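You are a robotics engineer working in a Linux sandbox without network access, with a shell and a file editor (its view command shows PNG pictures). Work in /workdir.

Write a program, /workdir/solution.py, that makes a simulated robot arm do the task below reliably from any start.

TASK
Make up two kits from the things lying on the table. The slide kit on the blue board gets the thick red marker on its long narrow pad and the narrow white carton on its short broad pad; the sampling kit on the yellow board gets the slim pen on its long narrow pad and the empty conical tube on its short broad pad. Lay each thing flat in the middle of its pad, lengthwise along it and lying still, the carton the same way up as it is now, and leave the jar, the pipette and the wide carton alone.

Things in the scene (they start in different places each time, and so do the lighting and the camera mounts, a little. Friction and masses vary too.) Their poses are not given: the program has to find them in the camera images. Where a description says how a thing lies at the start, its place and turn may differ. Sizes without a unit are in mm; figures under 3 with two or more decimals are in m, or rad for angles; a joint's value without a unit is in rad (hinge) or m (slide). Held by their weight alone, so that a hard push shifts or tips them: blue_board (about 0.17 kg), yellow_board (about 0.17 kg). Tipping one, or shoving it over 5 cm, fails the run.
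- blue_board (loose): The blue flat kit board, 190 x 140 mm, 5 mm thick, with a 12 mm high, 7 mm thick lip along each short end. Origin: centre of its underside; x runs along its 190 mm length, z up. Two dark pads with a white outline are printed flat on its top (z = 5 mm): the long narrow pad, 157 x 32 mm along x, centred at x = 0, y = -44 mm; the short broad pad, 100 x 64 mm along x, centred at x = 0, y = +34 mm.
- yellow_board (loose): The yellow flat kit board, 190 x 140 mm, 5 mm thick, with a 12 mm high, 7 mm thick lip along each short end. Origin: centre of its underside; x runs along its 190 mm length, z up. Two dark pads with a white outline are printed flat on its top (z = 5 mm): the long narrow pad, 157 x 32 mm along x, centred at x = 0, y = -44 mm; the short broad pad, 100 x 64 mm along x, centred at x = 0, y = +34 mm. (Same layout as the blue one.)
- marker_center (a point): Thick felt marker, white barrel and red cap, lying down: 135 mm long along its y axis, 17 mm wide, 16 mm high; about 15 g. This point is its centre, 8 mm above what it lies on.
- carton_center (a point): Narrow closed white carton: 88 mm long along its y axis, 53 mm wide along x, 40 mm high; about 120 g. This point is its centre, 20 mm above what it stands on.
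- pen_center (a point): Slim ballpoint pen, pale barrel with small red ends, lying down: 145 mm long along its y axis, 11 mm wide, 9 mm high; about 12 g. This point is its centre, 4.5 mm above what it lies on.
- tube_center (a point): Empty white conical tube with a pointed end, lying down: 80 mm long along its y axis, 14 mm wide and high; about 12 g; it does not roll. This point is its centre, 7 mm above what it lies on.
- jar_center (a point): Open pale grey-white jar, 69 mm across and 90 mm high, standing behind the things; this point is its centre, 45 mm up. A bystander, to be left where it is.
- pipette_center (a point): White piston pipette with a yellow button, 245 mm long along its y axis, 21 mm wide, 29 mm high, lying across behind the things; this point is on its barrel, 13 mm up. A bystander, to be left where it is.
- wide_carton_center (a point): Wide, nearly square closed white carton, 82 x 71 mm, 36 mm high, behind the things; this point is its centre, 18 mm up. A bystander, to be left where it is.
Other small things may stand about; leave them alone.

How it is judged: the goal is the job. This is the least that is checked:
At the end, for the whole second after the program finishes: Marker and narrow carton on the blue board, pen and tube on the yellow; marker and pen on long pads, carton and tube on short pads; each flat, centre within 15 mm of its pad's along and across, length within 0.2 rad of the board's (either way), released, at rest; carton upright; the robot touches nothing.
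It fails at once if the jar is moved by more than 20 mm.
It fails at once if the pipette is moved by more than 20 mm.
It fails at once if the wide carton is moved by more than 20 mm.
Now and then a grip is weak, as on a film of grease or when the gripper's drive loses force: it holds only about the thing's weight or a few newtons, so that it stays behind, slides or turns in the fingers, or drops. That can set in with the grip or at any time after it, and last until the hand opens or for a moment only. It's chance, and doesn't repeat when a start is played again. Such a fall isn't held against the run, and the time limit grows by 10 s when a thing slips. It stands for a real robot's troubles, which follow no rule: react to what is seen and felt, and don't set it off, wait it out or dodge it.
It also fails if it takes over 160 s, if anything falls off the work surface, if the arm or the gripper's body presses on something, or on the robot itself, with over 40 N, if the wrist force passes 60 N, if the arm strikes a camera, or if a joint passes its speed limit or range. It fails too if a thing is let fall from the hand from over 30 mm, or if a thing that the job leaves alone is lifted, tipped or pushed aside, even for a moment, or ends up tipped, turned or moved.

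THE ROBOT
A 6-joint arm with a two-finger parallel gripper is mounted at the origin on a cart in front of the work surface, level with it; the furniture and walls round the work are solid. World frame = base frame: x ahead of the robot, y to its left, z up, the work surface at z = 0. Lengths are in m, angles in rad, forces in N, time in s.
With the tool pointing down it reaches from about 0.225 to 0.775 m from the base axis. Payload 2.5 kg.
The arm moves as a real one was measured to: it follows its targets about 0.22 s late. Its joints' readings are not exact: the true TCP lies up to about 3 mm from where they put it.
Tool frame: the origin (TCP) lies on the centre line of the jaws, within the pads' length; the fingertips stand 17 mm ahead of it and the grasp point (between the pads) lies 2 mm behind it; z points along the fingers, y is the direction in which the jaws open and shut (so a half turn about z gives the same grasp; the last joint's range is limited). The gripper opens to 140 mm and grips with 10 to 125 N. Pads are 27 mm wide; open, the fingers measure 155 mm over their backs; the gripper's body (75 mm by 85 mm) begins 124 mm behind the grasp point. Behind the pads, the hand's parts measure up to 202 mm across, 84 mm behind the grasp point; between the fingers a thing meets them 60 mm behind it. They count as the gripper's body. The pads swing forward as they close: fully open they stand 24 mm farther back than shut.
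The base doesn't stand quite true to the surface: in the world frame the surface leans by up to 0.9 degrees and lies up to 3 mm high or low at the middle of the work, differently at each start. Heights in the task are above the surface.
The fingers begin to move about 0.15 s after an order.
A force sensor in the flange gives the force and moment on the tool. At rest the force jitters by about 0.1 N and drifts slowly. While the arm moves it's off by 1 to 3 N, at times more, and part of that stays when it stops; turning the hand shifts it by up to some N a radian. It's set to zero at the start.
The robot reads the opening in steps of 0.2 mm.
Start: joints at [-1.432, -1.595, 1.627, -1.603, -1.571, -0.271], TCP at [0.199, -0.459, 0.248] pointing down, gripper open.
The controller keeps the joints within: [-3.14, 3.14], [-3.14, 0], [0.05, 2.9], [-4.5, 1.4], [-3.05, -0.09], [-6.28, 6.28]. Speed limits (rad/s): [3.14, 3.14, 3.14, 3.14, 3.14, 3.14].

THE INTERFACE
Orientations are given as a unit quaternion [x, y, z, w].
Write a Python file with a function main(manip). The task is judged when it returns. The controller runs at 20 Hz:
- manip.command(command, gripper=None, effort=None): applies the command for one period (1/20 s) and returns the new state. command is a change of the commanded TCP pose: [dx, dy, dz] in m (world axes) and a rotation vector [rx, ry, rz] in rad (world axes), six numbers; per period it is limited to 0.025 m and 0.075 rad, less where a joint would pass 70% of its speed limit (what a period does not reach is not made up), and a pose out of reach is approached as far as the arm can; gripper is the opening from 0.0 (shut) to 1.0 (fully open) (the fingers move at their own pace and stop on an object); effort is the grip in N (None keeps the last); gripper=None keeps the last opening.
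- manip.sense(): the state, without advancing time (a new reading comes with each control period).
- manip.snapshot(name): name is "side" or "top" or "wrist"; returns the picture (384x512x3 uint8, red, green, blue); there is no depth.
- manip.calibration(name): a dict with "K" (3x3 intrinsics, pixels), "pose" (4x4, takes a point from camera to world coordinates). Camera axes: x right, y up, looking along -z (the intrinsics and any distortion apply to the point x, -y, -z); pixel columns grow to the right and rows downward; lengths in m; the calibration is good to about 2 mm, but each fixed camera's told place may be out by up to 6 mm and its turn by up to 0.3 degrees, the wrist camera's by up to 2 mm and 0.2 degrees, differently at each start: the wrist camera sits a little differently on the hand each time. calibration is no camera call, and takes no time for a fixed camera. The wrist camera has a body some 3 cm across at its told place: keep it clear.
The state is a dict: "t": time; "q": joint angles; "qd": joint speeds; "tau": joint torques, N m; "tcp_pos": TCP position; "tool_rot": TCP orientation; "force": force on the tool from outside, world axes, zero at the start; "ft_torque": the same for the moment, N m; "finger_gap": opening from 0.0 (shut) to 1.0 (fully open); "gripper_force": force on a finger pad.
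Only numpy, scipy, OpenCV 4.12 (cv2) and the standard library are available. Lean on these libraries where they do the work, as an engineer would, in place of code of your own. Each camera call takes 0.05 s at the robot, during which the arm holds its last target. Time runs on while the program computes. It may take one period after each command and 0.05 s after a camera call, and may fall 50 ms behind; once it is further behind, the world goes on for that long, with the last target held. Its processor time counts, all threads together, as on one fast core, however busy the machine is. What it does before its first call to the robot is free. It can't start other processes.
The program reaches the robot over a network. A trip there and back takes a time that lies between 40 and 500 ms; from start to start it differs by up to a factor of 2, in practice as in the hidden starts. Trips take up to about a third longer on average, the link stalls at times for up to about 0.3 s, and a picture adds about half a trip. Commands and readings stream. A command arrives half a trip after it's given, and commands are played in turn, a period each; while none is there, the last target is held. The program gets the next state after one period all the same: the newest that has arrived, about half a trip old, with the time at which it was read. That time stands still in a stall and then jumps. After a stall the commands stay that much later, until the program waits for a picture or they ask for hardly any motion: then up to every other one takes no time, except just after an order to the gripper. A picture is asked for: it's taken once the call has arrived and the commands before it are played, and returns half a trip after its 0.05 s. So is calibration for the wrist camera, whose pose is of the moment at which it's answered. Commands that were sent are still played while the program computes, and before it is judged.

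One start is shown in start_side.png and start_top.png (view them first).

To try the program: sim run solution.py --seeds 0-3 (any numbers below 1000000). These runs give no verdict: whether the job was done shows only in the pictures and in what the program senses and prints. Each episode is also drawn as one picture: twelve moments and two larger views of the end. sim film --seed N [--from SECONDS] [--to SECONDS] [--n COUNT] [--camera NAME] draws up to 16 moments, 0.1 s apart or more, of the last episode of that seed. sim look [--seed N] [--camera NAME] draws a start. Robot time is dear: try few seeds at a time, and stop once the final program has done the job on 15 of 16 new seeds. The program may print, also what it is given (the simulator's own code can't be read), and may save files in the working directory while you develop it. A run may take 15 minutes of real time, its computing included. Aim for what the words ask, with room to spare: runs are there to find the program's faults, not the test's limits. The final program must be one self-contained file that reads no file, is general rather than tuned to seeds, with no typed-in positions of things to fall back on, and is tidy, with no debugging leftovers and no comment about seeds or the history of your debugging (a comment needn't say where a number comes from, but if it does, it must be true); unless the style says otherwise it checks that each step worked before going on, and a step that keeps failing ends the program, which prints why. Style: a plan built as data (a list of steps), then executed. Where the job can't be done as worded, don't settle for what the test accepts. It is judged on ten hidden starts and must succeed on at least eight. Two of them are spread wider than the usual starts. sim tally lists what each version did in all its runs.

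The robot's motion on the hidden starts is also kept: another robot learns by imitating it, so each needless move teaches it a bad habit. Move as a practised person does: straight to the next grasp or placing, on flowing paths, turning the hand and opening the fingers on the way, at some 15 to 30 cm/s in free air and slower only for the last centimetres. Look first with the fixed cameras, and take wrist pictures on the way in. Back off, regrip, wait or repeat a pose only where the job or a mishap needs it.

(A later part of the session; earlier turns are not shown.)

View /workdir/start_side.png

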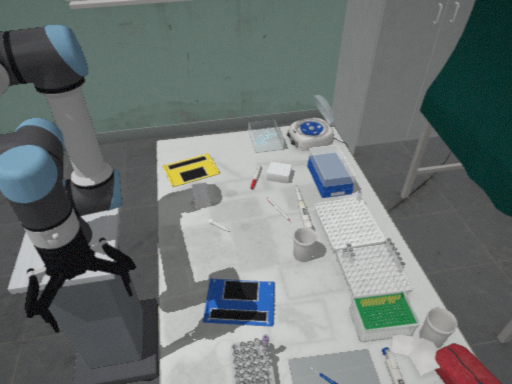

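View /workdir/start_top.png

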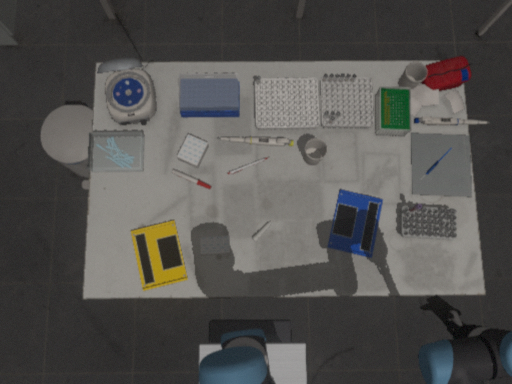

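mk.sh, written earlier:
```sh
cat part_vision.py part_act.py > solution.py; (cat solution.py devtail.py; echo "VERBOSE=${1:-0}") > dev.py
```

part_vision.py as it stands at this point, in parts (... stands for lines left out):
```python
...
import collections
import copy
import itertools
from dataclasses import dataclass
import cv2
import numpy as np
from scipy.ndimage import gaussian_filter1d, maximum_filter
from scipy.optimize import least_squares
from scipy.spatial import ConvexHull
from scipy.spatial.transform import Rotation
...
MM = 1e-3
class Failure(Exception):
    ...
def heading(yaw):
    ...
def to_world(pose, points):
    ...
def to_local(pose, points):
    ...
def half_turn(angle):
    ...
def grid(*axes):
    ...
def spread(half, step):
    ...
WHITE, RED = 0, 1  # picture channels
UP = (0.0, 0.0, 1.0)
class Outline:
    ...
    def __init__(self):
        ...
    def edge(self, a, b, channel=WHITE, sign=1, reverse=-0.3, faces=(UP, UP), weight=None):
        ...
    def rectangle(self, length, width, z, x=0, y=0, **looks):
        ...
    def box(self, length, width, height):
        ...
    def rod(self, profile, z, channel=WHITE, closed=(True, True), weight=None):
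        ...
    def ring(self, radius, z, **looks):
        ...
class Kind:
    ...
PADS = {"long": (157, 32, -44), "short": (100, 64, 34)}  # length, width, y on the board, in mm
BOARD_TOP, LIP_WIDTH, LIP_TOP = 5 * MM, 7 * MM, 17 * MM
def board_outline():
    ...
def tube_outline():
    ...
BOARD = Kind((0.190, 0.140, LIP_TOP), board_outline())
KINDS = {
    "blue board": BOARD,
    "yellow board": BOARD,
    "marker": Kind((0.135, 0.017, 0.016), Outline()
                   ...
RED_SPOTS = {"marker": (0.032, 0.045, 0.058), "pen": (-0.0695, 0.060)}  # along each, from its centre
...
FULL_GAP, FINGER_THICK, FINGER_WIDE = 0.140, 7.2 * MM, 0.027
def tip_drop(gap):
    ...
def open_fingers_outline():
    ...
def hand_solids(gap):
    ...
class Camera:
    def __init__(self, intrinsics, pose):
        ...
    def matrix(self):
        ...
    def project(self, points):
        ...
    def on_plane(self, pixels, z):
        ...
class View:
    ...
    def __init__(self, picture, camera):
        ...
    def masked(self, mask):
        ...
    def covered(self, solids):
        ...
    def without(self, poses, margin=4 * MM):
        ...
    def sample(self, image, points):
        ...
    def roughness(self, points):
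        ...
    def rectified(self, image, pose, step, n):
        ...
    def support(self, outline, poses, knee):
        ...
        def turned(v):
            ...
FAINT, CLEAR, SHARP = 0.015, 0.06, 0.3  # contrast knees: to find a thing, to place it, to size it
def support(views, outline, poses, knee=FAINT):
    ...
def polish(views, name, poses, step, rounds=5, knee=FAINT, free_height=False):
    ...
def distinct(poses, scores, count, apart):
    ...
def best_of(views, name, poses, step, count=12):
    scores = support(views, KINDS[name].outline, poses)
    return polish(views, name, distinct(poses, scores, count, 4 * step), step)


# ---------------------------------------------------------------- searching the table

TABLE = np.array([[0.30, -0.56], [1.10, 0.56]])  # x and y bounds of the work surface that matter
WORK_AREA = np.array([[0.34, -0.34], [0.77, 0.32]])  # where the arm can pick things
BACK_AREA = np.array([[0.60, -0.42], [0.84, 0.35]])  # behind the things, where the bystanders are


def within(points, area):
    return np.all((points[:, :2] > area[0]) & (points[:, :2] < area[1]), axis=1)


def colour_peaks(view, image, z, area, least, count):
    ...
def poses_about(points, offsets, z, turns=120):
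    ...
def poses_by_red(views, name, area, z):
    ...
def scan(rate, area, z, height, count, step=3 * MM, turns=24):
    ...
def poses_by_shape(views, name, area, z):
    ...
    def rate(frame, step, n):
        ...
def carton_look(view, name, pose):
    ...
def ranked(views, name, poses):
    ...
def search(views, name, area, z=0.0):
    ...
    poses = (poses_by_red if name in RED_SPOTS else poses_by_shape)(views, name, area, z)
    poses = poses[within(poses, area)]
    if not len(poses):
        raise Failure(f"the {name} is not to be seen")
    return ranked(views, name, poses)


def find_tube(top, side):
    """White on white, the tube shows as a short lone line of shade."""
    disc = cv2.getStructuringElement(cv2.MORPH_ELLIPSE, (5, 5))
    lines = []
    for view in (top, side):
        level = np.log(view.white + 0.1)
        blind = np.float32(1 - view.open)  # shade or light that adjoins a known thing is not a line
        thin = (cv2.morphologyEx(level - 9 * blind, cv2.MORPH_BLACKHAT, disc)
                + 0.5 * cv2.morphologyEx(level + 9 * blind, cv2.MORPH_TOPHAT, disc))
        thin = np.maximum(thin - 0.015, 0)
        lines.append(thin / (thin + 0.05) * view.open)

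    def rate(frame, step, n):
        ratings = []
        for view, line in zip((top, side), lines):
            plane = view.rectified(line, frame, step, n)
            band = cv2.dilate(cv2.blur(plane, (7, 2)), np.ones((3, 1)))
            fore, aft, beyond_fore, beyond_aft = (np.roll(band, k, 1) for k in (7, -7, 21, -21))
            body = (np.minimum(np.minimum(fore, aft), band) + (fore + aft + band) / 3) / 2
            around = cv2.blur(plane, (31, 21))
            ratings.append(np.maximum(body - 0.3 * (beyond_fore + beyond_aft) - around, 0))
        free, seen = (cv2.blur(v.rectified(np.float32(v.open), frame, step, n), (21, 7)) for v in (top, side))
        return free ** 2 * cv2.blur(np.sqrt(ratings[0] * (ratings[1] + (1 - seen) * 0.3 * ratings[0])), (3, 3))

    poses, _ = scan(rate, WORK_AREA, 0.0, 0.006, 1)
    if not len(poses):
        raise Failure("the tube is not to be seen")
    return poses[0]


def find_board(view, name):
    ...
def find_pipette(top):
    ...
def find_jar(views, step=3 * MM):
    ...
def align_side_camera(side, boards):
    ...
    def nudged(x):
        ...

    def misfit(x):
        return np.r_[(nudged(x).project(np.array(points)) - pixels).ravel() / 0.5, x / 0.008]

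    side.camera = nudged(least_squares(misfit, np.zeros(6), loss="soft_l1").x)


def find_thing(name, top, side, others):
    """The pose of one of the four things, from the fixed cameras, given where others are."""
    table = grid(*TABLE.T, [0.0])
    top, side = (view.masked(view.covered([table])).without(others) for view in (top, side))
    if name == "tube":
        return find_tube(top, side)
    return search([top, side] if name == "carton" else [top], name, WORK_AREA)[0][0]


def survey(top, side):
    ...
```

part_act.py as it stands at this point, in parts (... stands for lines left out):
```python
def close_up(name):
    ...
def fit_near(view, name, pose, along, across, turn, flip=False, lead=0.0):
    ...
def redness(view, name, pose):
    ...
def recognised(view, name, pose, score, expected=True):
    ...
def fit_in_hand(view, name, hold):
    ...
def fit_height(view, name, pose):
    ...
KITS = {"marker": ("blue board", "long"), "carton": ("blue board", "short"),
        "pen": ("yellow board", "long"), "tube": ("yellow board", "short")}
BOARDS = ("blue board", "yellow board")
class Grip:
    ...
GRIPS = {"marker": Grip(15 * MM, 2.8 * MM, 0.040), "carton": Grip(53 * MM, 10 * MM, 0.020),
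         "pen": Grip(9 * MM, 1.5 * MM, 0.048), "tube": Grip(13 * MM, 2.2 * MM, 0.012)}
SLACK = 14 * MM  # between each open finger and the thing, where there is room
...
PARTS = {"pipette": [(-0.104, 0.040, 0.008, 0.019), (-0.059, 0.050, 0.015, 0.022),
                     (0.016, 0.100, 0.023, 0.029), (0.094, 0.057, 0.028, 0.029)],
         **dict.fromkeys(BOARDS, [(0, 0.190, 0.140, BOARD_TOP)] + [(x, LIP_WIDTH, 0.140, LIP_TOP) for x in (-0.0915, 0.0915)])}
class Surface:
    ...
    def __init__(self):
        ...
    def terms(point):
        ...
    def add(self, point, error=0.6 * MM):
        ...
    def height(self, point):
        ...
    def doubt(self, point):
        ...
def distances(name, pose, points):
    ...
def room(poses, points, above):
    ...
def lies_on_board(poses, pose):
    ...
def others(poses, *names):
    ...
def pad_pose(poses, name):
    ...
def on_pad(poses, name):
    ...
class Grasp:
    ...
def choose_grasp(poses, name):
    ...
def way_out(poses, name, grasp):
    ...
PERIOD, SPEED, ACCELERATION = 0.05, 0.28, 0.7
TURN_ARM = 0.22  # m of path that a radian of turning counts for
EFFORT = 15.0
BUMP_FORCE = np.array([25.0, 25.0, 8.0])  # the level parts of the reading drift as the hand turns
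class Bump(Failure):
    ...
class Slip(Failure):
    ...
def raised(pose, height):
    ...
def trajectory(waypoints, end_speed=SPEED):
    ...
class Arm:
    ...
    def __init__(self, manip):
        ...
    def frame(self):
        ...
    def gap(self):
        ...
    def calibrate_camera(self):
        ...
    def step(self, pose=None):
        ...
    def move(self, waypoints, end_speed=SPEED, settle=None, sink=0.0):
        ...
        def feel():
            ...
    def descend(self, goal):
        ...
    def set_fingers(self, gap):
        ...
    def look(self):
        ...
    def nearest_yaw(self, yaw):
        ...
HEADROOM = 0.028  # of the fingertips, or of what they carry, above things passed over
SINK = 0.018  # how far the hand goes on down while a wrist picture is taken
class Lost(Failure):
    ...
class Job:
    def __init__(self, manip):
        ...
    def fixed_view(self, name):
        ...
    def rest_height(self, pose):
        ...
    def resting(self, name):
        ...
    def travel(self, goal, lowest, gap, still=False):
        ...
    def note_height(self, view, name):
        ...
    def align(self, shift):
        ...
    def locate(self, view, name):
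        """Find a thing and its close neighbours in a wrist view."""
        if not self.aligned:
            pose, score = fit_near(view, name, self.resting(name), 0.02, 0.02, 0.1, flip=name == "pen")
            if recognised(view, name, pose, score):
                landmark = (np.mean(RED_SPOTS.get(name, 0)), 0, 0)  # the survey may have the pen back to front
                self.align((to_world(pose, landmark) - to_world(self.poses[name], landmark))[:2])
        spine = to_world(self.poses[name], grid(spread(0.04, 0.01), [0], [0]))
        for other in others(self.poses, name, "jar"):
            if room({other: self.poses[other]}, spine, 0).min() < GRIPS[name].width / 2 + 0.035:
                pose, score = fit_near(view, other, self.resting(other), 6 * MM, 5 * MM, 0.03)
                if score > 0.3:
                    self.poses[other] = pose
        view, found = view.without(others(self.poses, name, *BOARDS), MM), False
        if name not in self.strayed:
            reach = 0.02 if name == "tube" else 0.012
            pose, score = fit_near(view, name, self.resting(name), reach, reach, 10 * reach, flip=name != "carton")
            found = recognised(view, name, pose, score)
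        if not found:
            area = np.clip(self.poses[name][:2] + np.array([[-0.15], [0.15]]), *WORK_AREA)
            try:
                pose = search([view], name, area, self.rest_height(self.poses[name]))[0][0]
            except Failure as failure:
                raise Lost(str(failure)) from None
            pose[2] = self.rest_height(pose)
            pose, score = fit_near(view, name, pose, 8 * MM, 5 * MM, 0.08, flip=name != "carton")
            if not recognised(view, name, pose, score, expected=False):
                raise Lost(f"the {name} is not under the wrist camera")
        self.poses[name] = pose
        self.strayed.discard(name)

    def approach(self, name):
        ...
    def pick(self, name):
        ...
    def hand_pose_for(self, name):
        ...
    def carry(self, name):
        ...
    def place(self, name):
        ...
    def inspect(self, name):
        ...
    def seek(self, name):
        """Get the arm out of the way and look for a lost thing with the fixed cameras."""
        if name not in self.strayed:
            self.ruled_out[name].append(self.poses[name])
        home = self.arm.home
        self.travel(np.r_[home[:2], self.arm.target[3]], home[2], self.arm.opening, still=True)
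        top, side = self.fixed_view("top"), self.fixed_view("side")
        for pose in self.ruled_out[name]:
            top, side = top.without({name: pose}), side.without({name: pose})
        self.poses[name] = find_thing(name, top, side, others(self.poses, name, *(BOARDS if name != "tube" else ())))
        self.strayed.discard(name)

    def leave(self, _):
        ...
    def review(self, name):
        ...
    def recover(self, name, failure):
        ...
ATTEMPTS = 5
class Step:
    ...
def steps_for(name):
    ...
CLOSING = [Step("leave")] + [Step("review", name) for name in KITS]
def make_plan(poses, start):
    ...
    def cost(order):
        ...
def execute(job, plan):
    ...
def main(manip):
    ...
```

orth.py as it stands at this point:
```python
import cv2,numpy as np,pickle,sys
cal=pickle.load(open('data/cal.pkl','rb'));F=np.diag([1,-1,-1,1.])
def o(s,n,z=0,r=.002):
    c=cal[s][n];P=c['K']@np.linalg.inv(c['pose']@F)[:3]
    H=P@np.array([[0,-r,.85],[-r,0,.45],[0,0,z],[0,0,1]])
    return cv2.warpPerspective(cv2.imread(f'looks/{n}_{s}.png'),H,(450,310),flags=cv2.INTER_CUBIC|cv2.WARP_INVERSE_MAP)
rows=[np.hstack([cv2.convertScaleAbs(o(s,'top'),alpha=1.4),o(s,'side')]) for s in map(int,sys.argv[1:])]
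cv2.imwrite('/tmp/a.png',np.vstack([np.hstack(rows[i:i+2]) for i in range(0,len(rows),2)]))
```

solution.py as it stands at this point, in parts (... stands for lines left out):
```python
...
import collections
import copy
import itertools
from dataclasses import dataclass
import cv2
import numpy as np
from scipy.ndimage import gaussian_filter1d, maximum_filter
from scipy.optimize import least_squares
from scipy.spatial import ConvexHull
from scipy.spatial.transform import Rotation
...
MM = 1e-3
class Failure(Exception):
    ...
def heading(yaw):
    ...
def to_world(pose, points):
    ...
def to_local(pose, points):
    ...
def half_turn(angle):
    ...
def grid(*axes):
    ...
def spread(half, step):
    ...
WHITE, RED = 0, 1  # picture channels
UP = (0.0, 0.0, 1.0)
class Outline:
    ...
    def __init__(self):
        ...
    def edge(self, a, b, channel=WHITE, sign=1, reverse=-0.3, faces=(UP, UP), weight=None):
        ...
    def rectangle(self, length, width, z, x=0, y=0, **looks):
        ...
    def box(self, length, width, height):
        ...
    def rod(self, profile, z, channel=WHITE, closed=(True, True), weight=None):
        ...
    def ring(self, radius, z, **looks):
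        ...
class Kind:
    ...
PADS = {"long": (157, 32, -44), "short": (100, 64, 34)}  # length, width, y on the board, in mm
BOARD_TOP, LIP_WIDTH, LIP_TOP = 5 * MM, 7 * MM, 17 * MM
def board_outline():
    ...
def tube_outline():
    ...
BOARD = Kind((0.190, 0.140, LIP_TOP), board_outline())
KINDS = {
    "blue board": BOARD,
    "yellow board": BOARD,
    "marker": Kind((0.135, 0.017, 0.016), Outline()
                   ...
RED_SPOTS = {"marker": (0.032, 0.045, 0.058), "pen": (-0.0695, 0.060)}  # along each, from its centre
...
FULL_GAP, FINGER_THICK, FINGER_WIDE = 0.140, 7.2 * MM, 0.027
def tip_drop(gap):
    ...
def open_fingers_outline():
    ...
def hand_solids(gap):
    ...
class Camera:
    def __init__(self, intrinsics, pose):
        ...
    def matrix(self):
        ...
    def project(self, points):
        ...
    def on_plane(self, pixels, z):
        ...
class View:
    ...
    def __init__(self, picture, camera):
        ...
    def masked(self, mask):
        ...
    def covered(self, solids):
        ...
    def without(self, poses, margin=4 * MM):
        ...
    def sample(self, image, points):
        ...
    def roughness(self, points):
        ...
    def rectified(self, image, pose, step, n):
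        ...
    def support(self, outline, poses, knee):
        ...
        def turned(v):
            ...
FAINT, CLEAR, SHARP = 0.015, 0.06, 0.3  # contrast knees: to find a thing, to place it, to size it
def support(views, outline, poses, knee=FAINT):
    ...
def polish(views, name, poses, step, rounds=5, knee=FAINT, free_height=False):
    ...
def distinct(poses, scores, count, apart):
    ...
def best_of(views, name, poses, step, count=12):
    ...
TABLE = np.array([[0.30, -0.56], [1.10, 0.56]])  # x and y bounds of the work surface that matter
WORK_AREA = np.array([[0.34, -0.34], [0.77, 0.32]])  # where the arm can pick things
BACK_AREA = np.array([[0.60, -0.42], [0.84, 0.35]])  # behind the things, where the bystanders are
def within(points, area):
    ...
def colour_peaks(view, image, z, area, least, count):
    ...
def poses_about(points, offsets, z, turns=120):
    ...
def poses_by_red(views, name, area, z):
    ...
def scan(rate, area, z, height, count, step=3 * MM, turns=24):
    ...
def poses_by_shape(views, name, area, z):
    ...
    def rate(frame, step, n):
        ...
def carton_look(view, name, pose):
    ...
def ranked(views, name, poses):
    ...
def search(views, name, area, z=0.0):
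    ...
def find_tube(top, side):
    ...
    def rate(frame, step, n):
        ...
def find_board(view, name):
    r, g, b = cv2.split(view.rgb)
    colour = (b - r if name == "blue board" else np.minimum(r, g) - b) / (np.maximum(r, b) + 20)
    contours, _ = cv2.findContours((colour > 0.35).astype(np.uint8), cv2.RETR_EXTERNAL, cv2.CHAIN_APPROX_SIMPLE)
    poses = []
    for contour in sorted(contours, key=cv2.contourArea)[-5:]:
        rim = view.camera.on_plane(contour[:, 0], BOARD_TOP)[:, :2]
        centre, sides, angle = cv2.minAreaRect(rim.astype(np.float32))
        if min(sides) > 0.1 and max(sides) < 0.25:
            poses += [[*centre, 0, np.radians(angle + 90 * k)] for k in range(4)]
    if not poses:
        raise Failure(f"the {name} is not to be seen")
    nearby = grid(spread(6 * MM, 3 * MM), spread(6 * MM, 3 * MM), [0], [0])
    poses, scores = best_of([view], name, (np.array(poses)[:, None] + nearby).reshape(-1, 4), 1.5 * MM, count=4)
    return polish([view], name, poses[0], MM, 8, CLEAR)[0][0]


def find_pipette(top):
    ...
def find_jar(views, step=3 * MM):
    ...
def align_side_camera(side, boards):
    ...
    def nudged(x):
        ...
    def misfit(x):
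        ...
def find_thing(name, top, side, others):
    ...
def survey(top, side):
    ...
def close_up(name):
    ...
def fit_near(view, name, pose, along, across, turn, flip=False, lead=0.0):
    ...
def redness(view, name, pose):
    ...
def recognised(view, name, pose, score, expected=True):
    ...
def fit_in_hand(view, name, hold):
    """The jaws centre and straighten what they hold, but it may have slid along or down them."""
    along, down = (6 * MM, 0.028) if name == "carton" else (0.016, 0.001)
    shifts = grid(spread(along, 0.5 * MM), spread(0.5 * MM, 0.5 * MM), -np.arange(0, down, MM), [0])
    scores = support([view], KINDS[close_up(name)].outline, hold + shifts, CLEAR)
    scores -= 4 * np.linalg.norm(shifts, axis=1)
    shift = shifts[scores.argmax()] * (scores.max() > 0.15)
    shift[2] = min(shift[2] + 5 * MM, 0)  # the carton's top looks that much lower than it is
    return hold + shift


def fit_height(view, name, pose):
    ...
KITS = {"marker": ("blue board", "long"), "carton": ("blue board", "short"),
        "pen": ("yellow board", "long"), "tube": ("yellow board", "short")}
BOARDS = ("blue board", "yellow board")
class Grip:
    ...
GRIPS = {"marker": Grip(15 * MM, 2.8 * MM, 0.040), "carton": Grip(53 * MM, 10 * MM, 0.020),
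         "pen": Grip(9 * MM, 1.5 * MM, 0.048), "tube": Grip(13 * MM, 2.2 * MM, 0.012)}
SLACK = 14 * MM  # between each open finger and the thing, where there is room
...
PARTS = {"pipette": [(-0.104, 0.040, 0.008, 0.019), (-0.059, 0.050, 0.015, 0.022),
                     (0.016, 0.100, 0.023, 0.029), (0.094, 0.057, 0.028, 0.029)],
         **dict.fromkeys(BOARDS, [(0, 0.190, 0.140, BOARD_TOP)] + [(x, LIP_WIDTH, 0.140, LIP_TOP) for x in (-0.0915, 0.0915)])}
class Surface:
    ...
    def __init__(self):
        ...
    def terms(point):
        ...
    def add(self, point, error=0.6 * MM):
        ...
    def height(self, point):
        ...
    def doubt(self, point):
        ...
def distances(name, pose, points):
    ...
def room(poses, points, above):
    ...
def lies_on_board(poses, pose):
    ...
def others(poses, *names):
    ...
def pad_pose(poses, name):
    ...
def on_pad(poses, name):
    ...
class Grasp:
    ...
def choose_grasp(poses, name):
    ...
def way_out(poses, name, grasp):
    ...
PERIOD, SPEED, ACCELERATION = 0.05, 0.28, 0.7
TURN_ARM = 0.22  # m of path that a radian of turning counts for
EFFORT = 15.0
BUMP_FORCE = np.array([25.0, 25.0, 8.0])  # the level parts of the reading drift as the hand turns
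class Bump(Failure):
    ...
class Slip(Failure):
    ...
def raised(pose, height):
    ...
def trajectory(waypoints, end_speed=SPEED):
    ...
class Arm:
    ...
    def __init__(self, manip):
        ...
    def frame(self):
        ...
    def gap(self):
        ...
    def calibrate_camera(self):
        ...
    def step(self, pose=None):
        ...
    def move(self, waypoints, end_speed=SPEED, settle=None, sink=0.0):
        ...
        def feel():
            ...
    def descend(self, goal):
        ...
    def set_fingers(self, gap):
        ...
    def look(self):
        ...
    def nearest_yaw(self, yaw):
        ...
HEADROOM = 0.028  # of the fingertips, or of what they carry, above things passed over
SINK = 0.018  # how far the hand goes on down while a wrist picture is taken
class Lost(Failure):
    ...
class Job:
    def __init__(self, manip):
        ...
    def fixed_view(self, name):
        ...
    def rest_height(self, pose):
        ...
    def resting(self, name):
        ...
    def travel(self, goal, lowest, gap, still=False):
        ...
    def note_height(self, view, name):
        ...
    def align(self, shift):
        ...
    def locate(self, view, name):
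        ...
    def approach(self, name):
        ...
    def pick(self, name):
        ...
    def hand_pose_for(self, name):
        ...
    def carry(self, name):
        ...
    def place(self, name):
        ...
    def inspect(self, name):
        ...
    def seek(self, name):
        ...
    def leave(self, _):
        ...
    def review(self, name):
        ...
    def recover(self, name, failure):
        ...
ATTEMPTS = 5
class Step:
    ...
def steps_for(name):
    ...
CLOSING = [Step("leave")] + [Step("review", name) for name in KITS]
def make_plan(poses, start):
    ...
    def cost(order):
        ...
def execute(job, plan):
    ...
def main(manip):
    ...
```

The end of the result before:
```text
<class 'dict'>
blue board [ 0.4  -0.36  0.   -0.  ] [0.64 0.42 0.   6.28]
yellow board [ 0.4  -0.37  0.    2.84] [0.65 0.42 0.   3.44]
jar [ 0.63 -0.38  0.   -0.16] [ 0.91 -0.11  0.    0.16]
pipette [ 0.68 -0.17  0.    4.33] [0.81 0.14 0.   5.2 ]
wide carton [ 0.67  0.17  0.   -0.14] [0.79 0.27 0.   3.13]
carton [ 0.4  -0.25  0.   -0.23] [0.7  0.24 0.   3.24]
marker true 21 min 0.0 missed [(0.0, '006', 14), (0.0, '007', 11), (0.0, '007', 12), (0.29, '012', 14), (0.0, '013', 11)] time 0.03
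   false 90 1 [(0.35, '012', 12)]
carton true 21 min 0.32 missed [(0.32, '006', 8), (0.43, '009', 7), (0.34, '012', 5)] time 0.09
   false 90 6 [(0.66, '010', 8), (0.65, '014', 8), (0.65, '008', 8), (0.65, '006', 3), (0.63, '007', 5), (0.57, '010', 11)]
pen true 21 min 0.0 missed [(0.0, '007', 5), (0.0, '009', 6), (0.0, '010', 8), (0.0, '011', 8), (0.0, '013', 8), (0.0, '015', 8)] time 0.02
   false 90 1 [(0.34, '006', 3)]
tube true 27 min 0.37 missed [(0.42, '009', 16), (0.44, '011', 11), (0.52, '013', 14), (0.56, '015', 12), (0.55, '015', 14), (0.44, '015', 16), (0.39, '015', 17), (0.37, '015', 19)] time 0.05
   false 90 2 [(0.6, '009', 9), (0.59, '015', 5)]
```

```bash
cd /workdir; export OMP_NUM_THREADS=1 OPENBLAS_NUM_THREADS=1
python3 - <<'E'
v=open('part_vision.py').read();a=open('part_act.py').read()
v=v.replace('''WORK_AREA = np.array([[0.34, -0.34], [0.77, 0.32]])  # where the arm can pick things
''','''REACH = np.array([[0.32, -0.50], [0.77, 0.50]])  # where a dropped thing is looked for
WORK_AREA = np.array([[0.34, -0.34], [0.77, 0.32]])  # where the things are looked for at the start
''')
v=v.replace('def find_tube(top, side):','def find_tube(top, side, area):').replace('scan(rate, WORK_AREA, 0.0, 0.006, 1)','scan(rate, area, 0.0, 0.006, 1)')
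v=v.replace('def find_thing(name, top, side, others):','def find_thing(name, top, side, known, area=WORK_AREA):').replace('.without(others) for view','.without(known) for view').replace('return find_tube(top, side)','return find_tube(top, side, area)').replace('else [top], name, WORK_AREA)','else [top], name, area)')
a=a.replace('*WORK_AREA)','*REACH)')
a=a.replace('''        self.poses[name] = find_thing(name, top, side, others(self.poses, name, *(BOARDS if name != "tube" else ())))
''','''        known = others(self.poses, name, *(BOARDS if name != "tube" else ()))  # the pads' rims look like it
        self.poses[name] = find_thing(name, top, side, known, REACH)
''')
open('part_vision.py','w').write(v);open('part_act.py','w').write(a)
E
sh mk.sh; sed -i 's/S.WORK_AREA/S.REACH/g' t3.py; python3 t3.py
cat > t6.py <<'E'
import numpy as np,solution as S,tubes
for n in S.KITS:
    out=[]
    for f,k,v,p,P in tubes.cases(n):
        v=v.without(S.others(P,n,*S.BOARDS),.001)
        q,s=S.fit_near(v,n,p+[.003,-.003,0,.03],.012,.012,.12,n!='carton');d=S.to_local(p,q[:3])
        out.append((round(float(s),2),f,k,bool(S.lies_on_board(P,p)),(d[:2]*1e3).round(1).tolist()))
    print(n,sorted(out)[:7],'\n  off',[o for o in out if abs(o[4][0])>3 or abs(o[4][1])>1.2])
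E
python3 t6.py
```

```text
marker true 21 min 0.5 missed [(0.68, '007', 11)] time 0.03
   false 90 2 [(0.35, '012', 12), (0.34, '013', 11)]
carton true 21 min 0.43 missed [(0.43, '009', 7)] time 0.09
   false 90 2 [(0.72, '013', 8), (0.65, '006', 3)]
pen true 21 min 0.53 missed [] time 0.03
   false 90 1 [(0.34, '006', 3)]
tube true 27 min 0.55 missed [(0.56, '015', 12), (0.55, '015', 14)] time 0.05
   false 90 4 [(0.61, '007', 11), (0.61, '007', 5), (0.6, '009', 9), (0.59, '015', 5)]
marker [(0.48, '004', 12, False, [0.8, -0.1]), (0.51, '008', 9, False, [0.8, -2.2]), (0.52, '014', 9, False, [-0.1, 0.0]), (0.54, '005', 12, False, [-1.3, -0.0]), (0.57, '003', 12, False, [-0.6, 0.0]), (0.59, '001', 12, False, [1.1, -0.1]), (0.61, '002', 9, False, [1.4, 0.1])] 
  off [(0.69, '007', 11, True, [-10.6, -0.0]), (0.51, '008', 9, False, [0.8, -2.2])]
carton [(0.58, '009', 7, False, [0.0, -0.1]), (0.64, '004', 6, False, [-0.0, 0.0]), (0.68, '000', 6, False, [0.1, -0.5]), (0.68, '001', 3, False, [-1.0, -0.8]), (0.68, '003', 6, False, [-0.5, -0.2]), (0.69, '005', 6, False, [-0.1, -0.0]), (0.69, '008', 3, False, [-0.0, -0.0])] 
  off []
pen [(0.52, '004', 3, False, [-0.1, -0.0]), (0.53, '012', 6, False, [-0.0, 0.0]), (0.54, '015', 3, False, [0.0, 0.0]), (0.65, '003', 3, False, [-0.0, -0.0]), (0.65, '005', 3, False, [0.2, 0.0]), (0.65, '011', 6, False, [-0.0, -0.1]), (0.66, '009', 4, False, [-0.0, 0.0])] 
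  off []
tube [(0.55, '015', 14, False, [-2.4, 0.2]), (0.56, '015', 12, False, [-2.6, -0.1]), (0.59, '015', 13, False, [-0.9, -0.1]), (0.6, '009', 14, False, [0.0, 0.1]), (0.61, '009', 13, False, [0.1, 0.1]), (0.62, '005', 9, False, [-0.5, 0.1]), (0.63, '003', 9, False, [-0.2, 0.1])] 
  off []
```

```bash
cd /workdir; export OMP_NUM_THREADS=1 OPENBLAS_NUM_THREADS=1
sed -i 's/^    poses, scores = best_of(\[view\], name, (np.array(poses)\[:, None\] + nearby)/    poses, _ = best_of([view], name, (np.array(poses)[:, None] + nearby)/' part_vision.py
sed -i "s/# the carton's top looks that much lower than it is/# the carton's top can look that much lower than it is/" part_act.py
sh mk.sh; awk 'length>120{print FILENAME": "FNR": "$0}' part_vision.py part_act.py
python3 - <<'E'
import ast,re,collections
s=open('solution.py').read();t=ast.parse(s)
names=collections.Counter(re.findall(r'[A-Za-z_]\w*',s))
print([n for n in {x.name for x in ast.walk(t) if isinstance(x,(ast.FunctionDef,ast.ClassDef))}|{x.id for x in ast.walk(t) if isinstance(x,ast.Name)}|{x.attr for x in ast.walk(t) if isinstance(x,ast.Attribute) and isinstance(x.ctx,ast.Store)} if names[n]==1])
for f in ast.walk(t):
    if isinstance(f,ast.FunctionDef):
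        st={x.id for x in ast.walk(f) if isinstance(x,ast.Name) and isinstance(x.ctx,ast.Store)};ld={x.id for x in ast.walk(f) if isinstance(x,ast.Name) and isinstance(x.ctx,ast.Load)}
        if st-ld-{'_'}: print(f.name,st-ld)
E
python3 - <<'E'
import numpy as np,solution as S,tubes,pickle,glob
r=pickle.load(open(glob.glob('data/run007*')[0],'rb'))
for F in r['fits']:
    if F['name']=='marker' and F['pic'] in(11,12):
        v=tubes.view(r,F['pic'],F['cam']);q,s=S.fit_near(v,'marker',F['prior'],.012,.01,.12,lead=.1);print(F['pic'],S.to_local(F['prior'],q[:3])*1e3,s,S.to_local(F['prior'],F['pose'][:3])*1e3)
E
```

```text
part_vision.py: 187:         rim = [(front, side * outer, z + 40), (front, side * outer, z), (front, side * inner, z), (-front, side * inner, z)]
part_vision.py: 299:         rise = (slopes[..., 0] * run[..., 1] - slopes[..., 1] * run[..., 0]) / (np.hypot(run[..., 0], run[..., 1]) + 1e-3)
part_vision.py: 303:         return (np.where(merit > 0, merit, -merit * outline.reverse) * facing) @ outline.weight / outline.weight.clip(0).sum()
part_vision.py: 413:                 total = total + np.maximum(np.roll(slope, half, axis), -0.1) + np.maximum(-np.roll(slope, -half, axis), -0.1)
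part_act.py: 74:          **dict.fromkeys(BOARDS, [(0, 0.190, 0.140, BOARD_TOP)] + [(x, LIP_WIDTH, 0.140, LIP_TOP) for x in (-0.0915, 0.0915)])}
part_act.py: 158:     for half_length, beyond_pad, bottom, middle in ((FINGER_WIDE / 2, FINGER_THICK, -MM, 0.01), (0.019, 0.034, 0.064, 0.075)):
part_act.py: 629:     orders = [a + b for a in itertools.permutations(("carton", "pen")) for b in itertools.permutations(("marker", "tube"))]
['tuple', 'main', 'getattr', 'Exception', 'sorted', 'staticmethod']
11 [ 0.38459341 -0.47040869  0.        ] 0.6843660361532109 [10.93913548 -0.33595312  0.        ]
12 [-1.01199787e+01  4.13621381e-03  0.00000000e+00] 0.8557046252737386 [-12.72461952   0.02498094   0.        ]
```

```bash
cd /workdir; export OMP_NUM_THREADS=1 OPENBLAS_NUM_THREADS=1
python3 - <<'E'
v=open('part_vision.py').read();a=open('part_act.py').read()
def rep(s,x,y):
    assert s.count(x)==1,x
    return s.replace(x,y)
v=rep(v,"(front, side * outer, z), (front, side * inner, z), (-front","(front, side * outer, z),\n               (front, side * inner, z), (-front")
v=rep(v,"""        rise = (slopes[..., 0] * run[..., 1] - slopes[..., 1] * run[..., 0]) / (np.hypot(run[..., 0], run[..., 1]) + 1e-3)
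""","""        rise = slopes[..., 0] * run[..., 1] - slopes[..., 1] * run[..., 0]
        rise /= np.hypot(run[..., 0], run[..., 1]) + 1e-3
""")
v=rep(v,"""        return (np.where(merit > 0, merit, -merit * outline.reverse) * facing) @ outline.weight / outline.weight.clip(0).sum()
""","""        merit = np.where(merit > 0, merit, -merit * outline.reverse) * facing
        return merit @ outline.weight / outline.weight.clip(0).sum()
""")
v=rep(v,"""                total = total + np.maximum(np.roll(slope, half, axis), -0.1) + np.maximum(-np.roll(slope, -half, axis), -0.1)
""","""                for side in (1, -1):
                    total = total + np.maximum(side * np.roll(slope, side * half, axis), -0.1)
""")
a=rep(a,"BOARD_TOP)] + [(x, LIP_WIDTH","BOARD_TOP)]\n                         + [(x, LIP_WIDTH")
a=rep(a,"""    for half_length, beyond_pad, bottom, middle in ((FINGER_WIDE / 2, FINGER_THICK, -MM, 0.01), (0.019, 0.034, 0.064, 0.075)):
""","""    fingers, knuckles = (FINGER_WIDE / 2, FINGER_THICK, -MM, 0.01), (0.019, 0.034, 0.064, 0.075)
    for half_length, beyond_pad, bottom, middle in (fingers, knuckles):
""")
a=rep(a,"""    orders = [a + b for a in itertools.permutations(("carton", "pen")) for b in itertools.permutations(("marker", "tube"))]
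""","""    orders = [first + second for first in itertools.permutations(("carton", "pen"))
              for second in itertools.permutations(("marker", "tube"))]
""")
open('part_vision.py','w').write(v);open('part_act.py','w').write(a)
E
sh mk.sh; python3 t3.py | head -4; sim run solution.py --seeds 200-203
```

```text
marker true 21 min 0.5 missed [(0.68, '007', 11)] time 0.04
   false 90 2 [(0.35, '012', 12), (0.34, '013', 11)]
carton true 21 min 0.43 missed [(0.43, '009', 7)] time 0.11
   false 90 2 [(0.72, '013', 8), (0.65, '006', 3)]
seed 200: ran (41.44 s, 2.14 s of it while the program computed)
  peaks (forces smoothed over 0.04 s; joint_speed as a share of its limit): {'wrist_N': 2.97, 'joint_speed': 0.37}
  printed:
    Both kits are made up.
seed 201: ran (39.28 s, 2.08 s of it while the program computed)
  peaks (forces smoothed over 0.04 s; joint_speed as a share of its limit): {'wrist_N': 5.2, 'joint_speed': 0.42}
  printed:
    Both kits are made up.
seed 202: ran (41.48 s, 2.16 s of it while the program computed)
  peaks (forces smoothed over 0.04 s; joint_speed as a share of its limit): {'wrist_N': 2.51, 'joint_speed': 0.37}
  printed:
    carry: the tube slipped out of the fingers
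    Both kits are made up.
seed 203: ran (41.11 s, 1.91 s of it while the program computed)
  peaks (forces smoothed over 0.04 s; joint_speed as a share of its limit): {'wrist_N': 3.45, 'joint_speed': 0.32}
  printed:
    Both kits are made up.
seed 200 drawn, picture: /workdir/pics/film_22_200.png
seed 201 drawn, picture: /workdir/pics/film_22_201.png
seed 202 drawn, picture: /workdir/pics/film_22_202.png
seed 203 drawn, picture: /workdir/pics/film_22_203.png
4 run
```

View /workdir/pics/film_22_202.png

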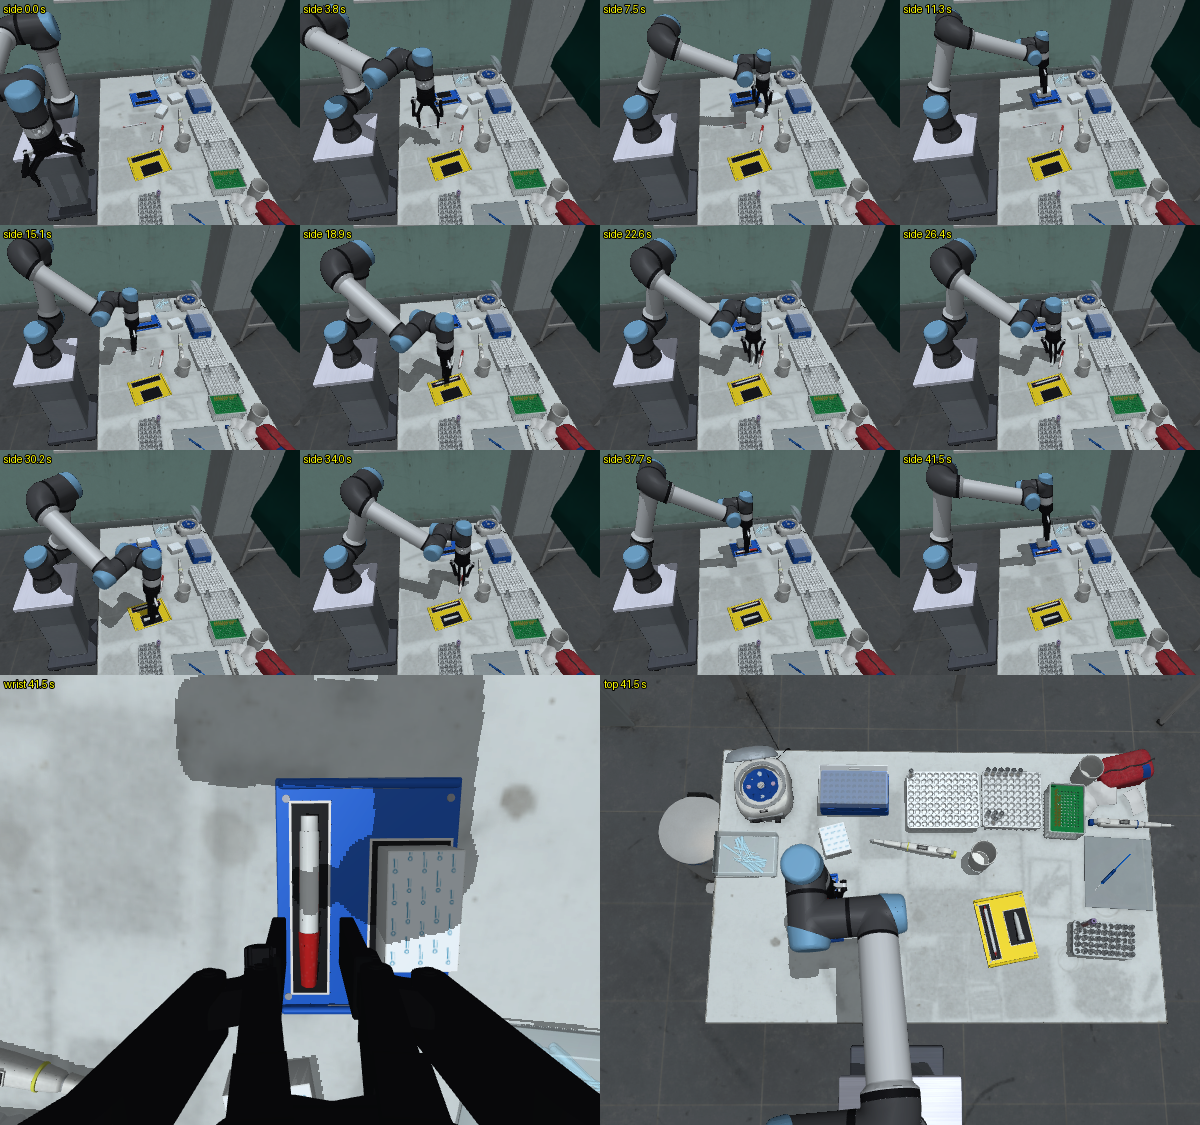

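```bash
cd /workdir; cat > ends.py <<'E'
import sys,glob,cv2,numpy as np,os
R=[]
for s in sys.argv[1:]:
    f=max(glob.glob(f'pics/film_*_{s}.png'),key=os.path.getmtime);im=cv2.imread(f)
    row=np.hstack([im[675:,:600],cv2.resize(im[775:1035,720:1067],(600,450),interpolation=cv2.INTER_CUBIC),cv2.resize(im[490:645,990:1130],(406,450),interpolation=cv2.INTER_CUBIC)])
    R.append(cv2.putText(row,s,(10,50),0,1,(0,0,255),2))
cv2.imwrite('/tmp/a.png',np.vstack(R))
E
python3 ends.py 200 201 203; sim tally | tail -2
```

View /tmp/a.png

```text
version 7, dev.py: 4 runs, on seeds 32,65,111,129; peak wrist force 4 N, highest fall 1 mm, largest shift of a thing to be left alone 0 mm
version 8, solution.py as it stands: 4 runs, on seeds 200-203; peak wrist force 5 N, highest fall 1 mm, largest shift of a thing to be left alone 0 mm
```

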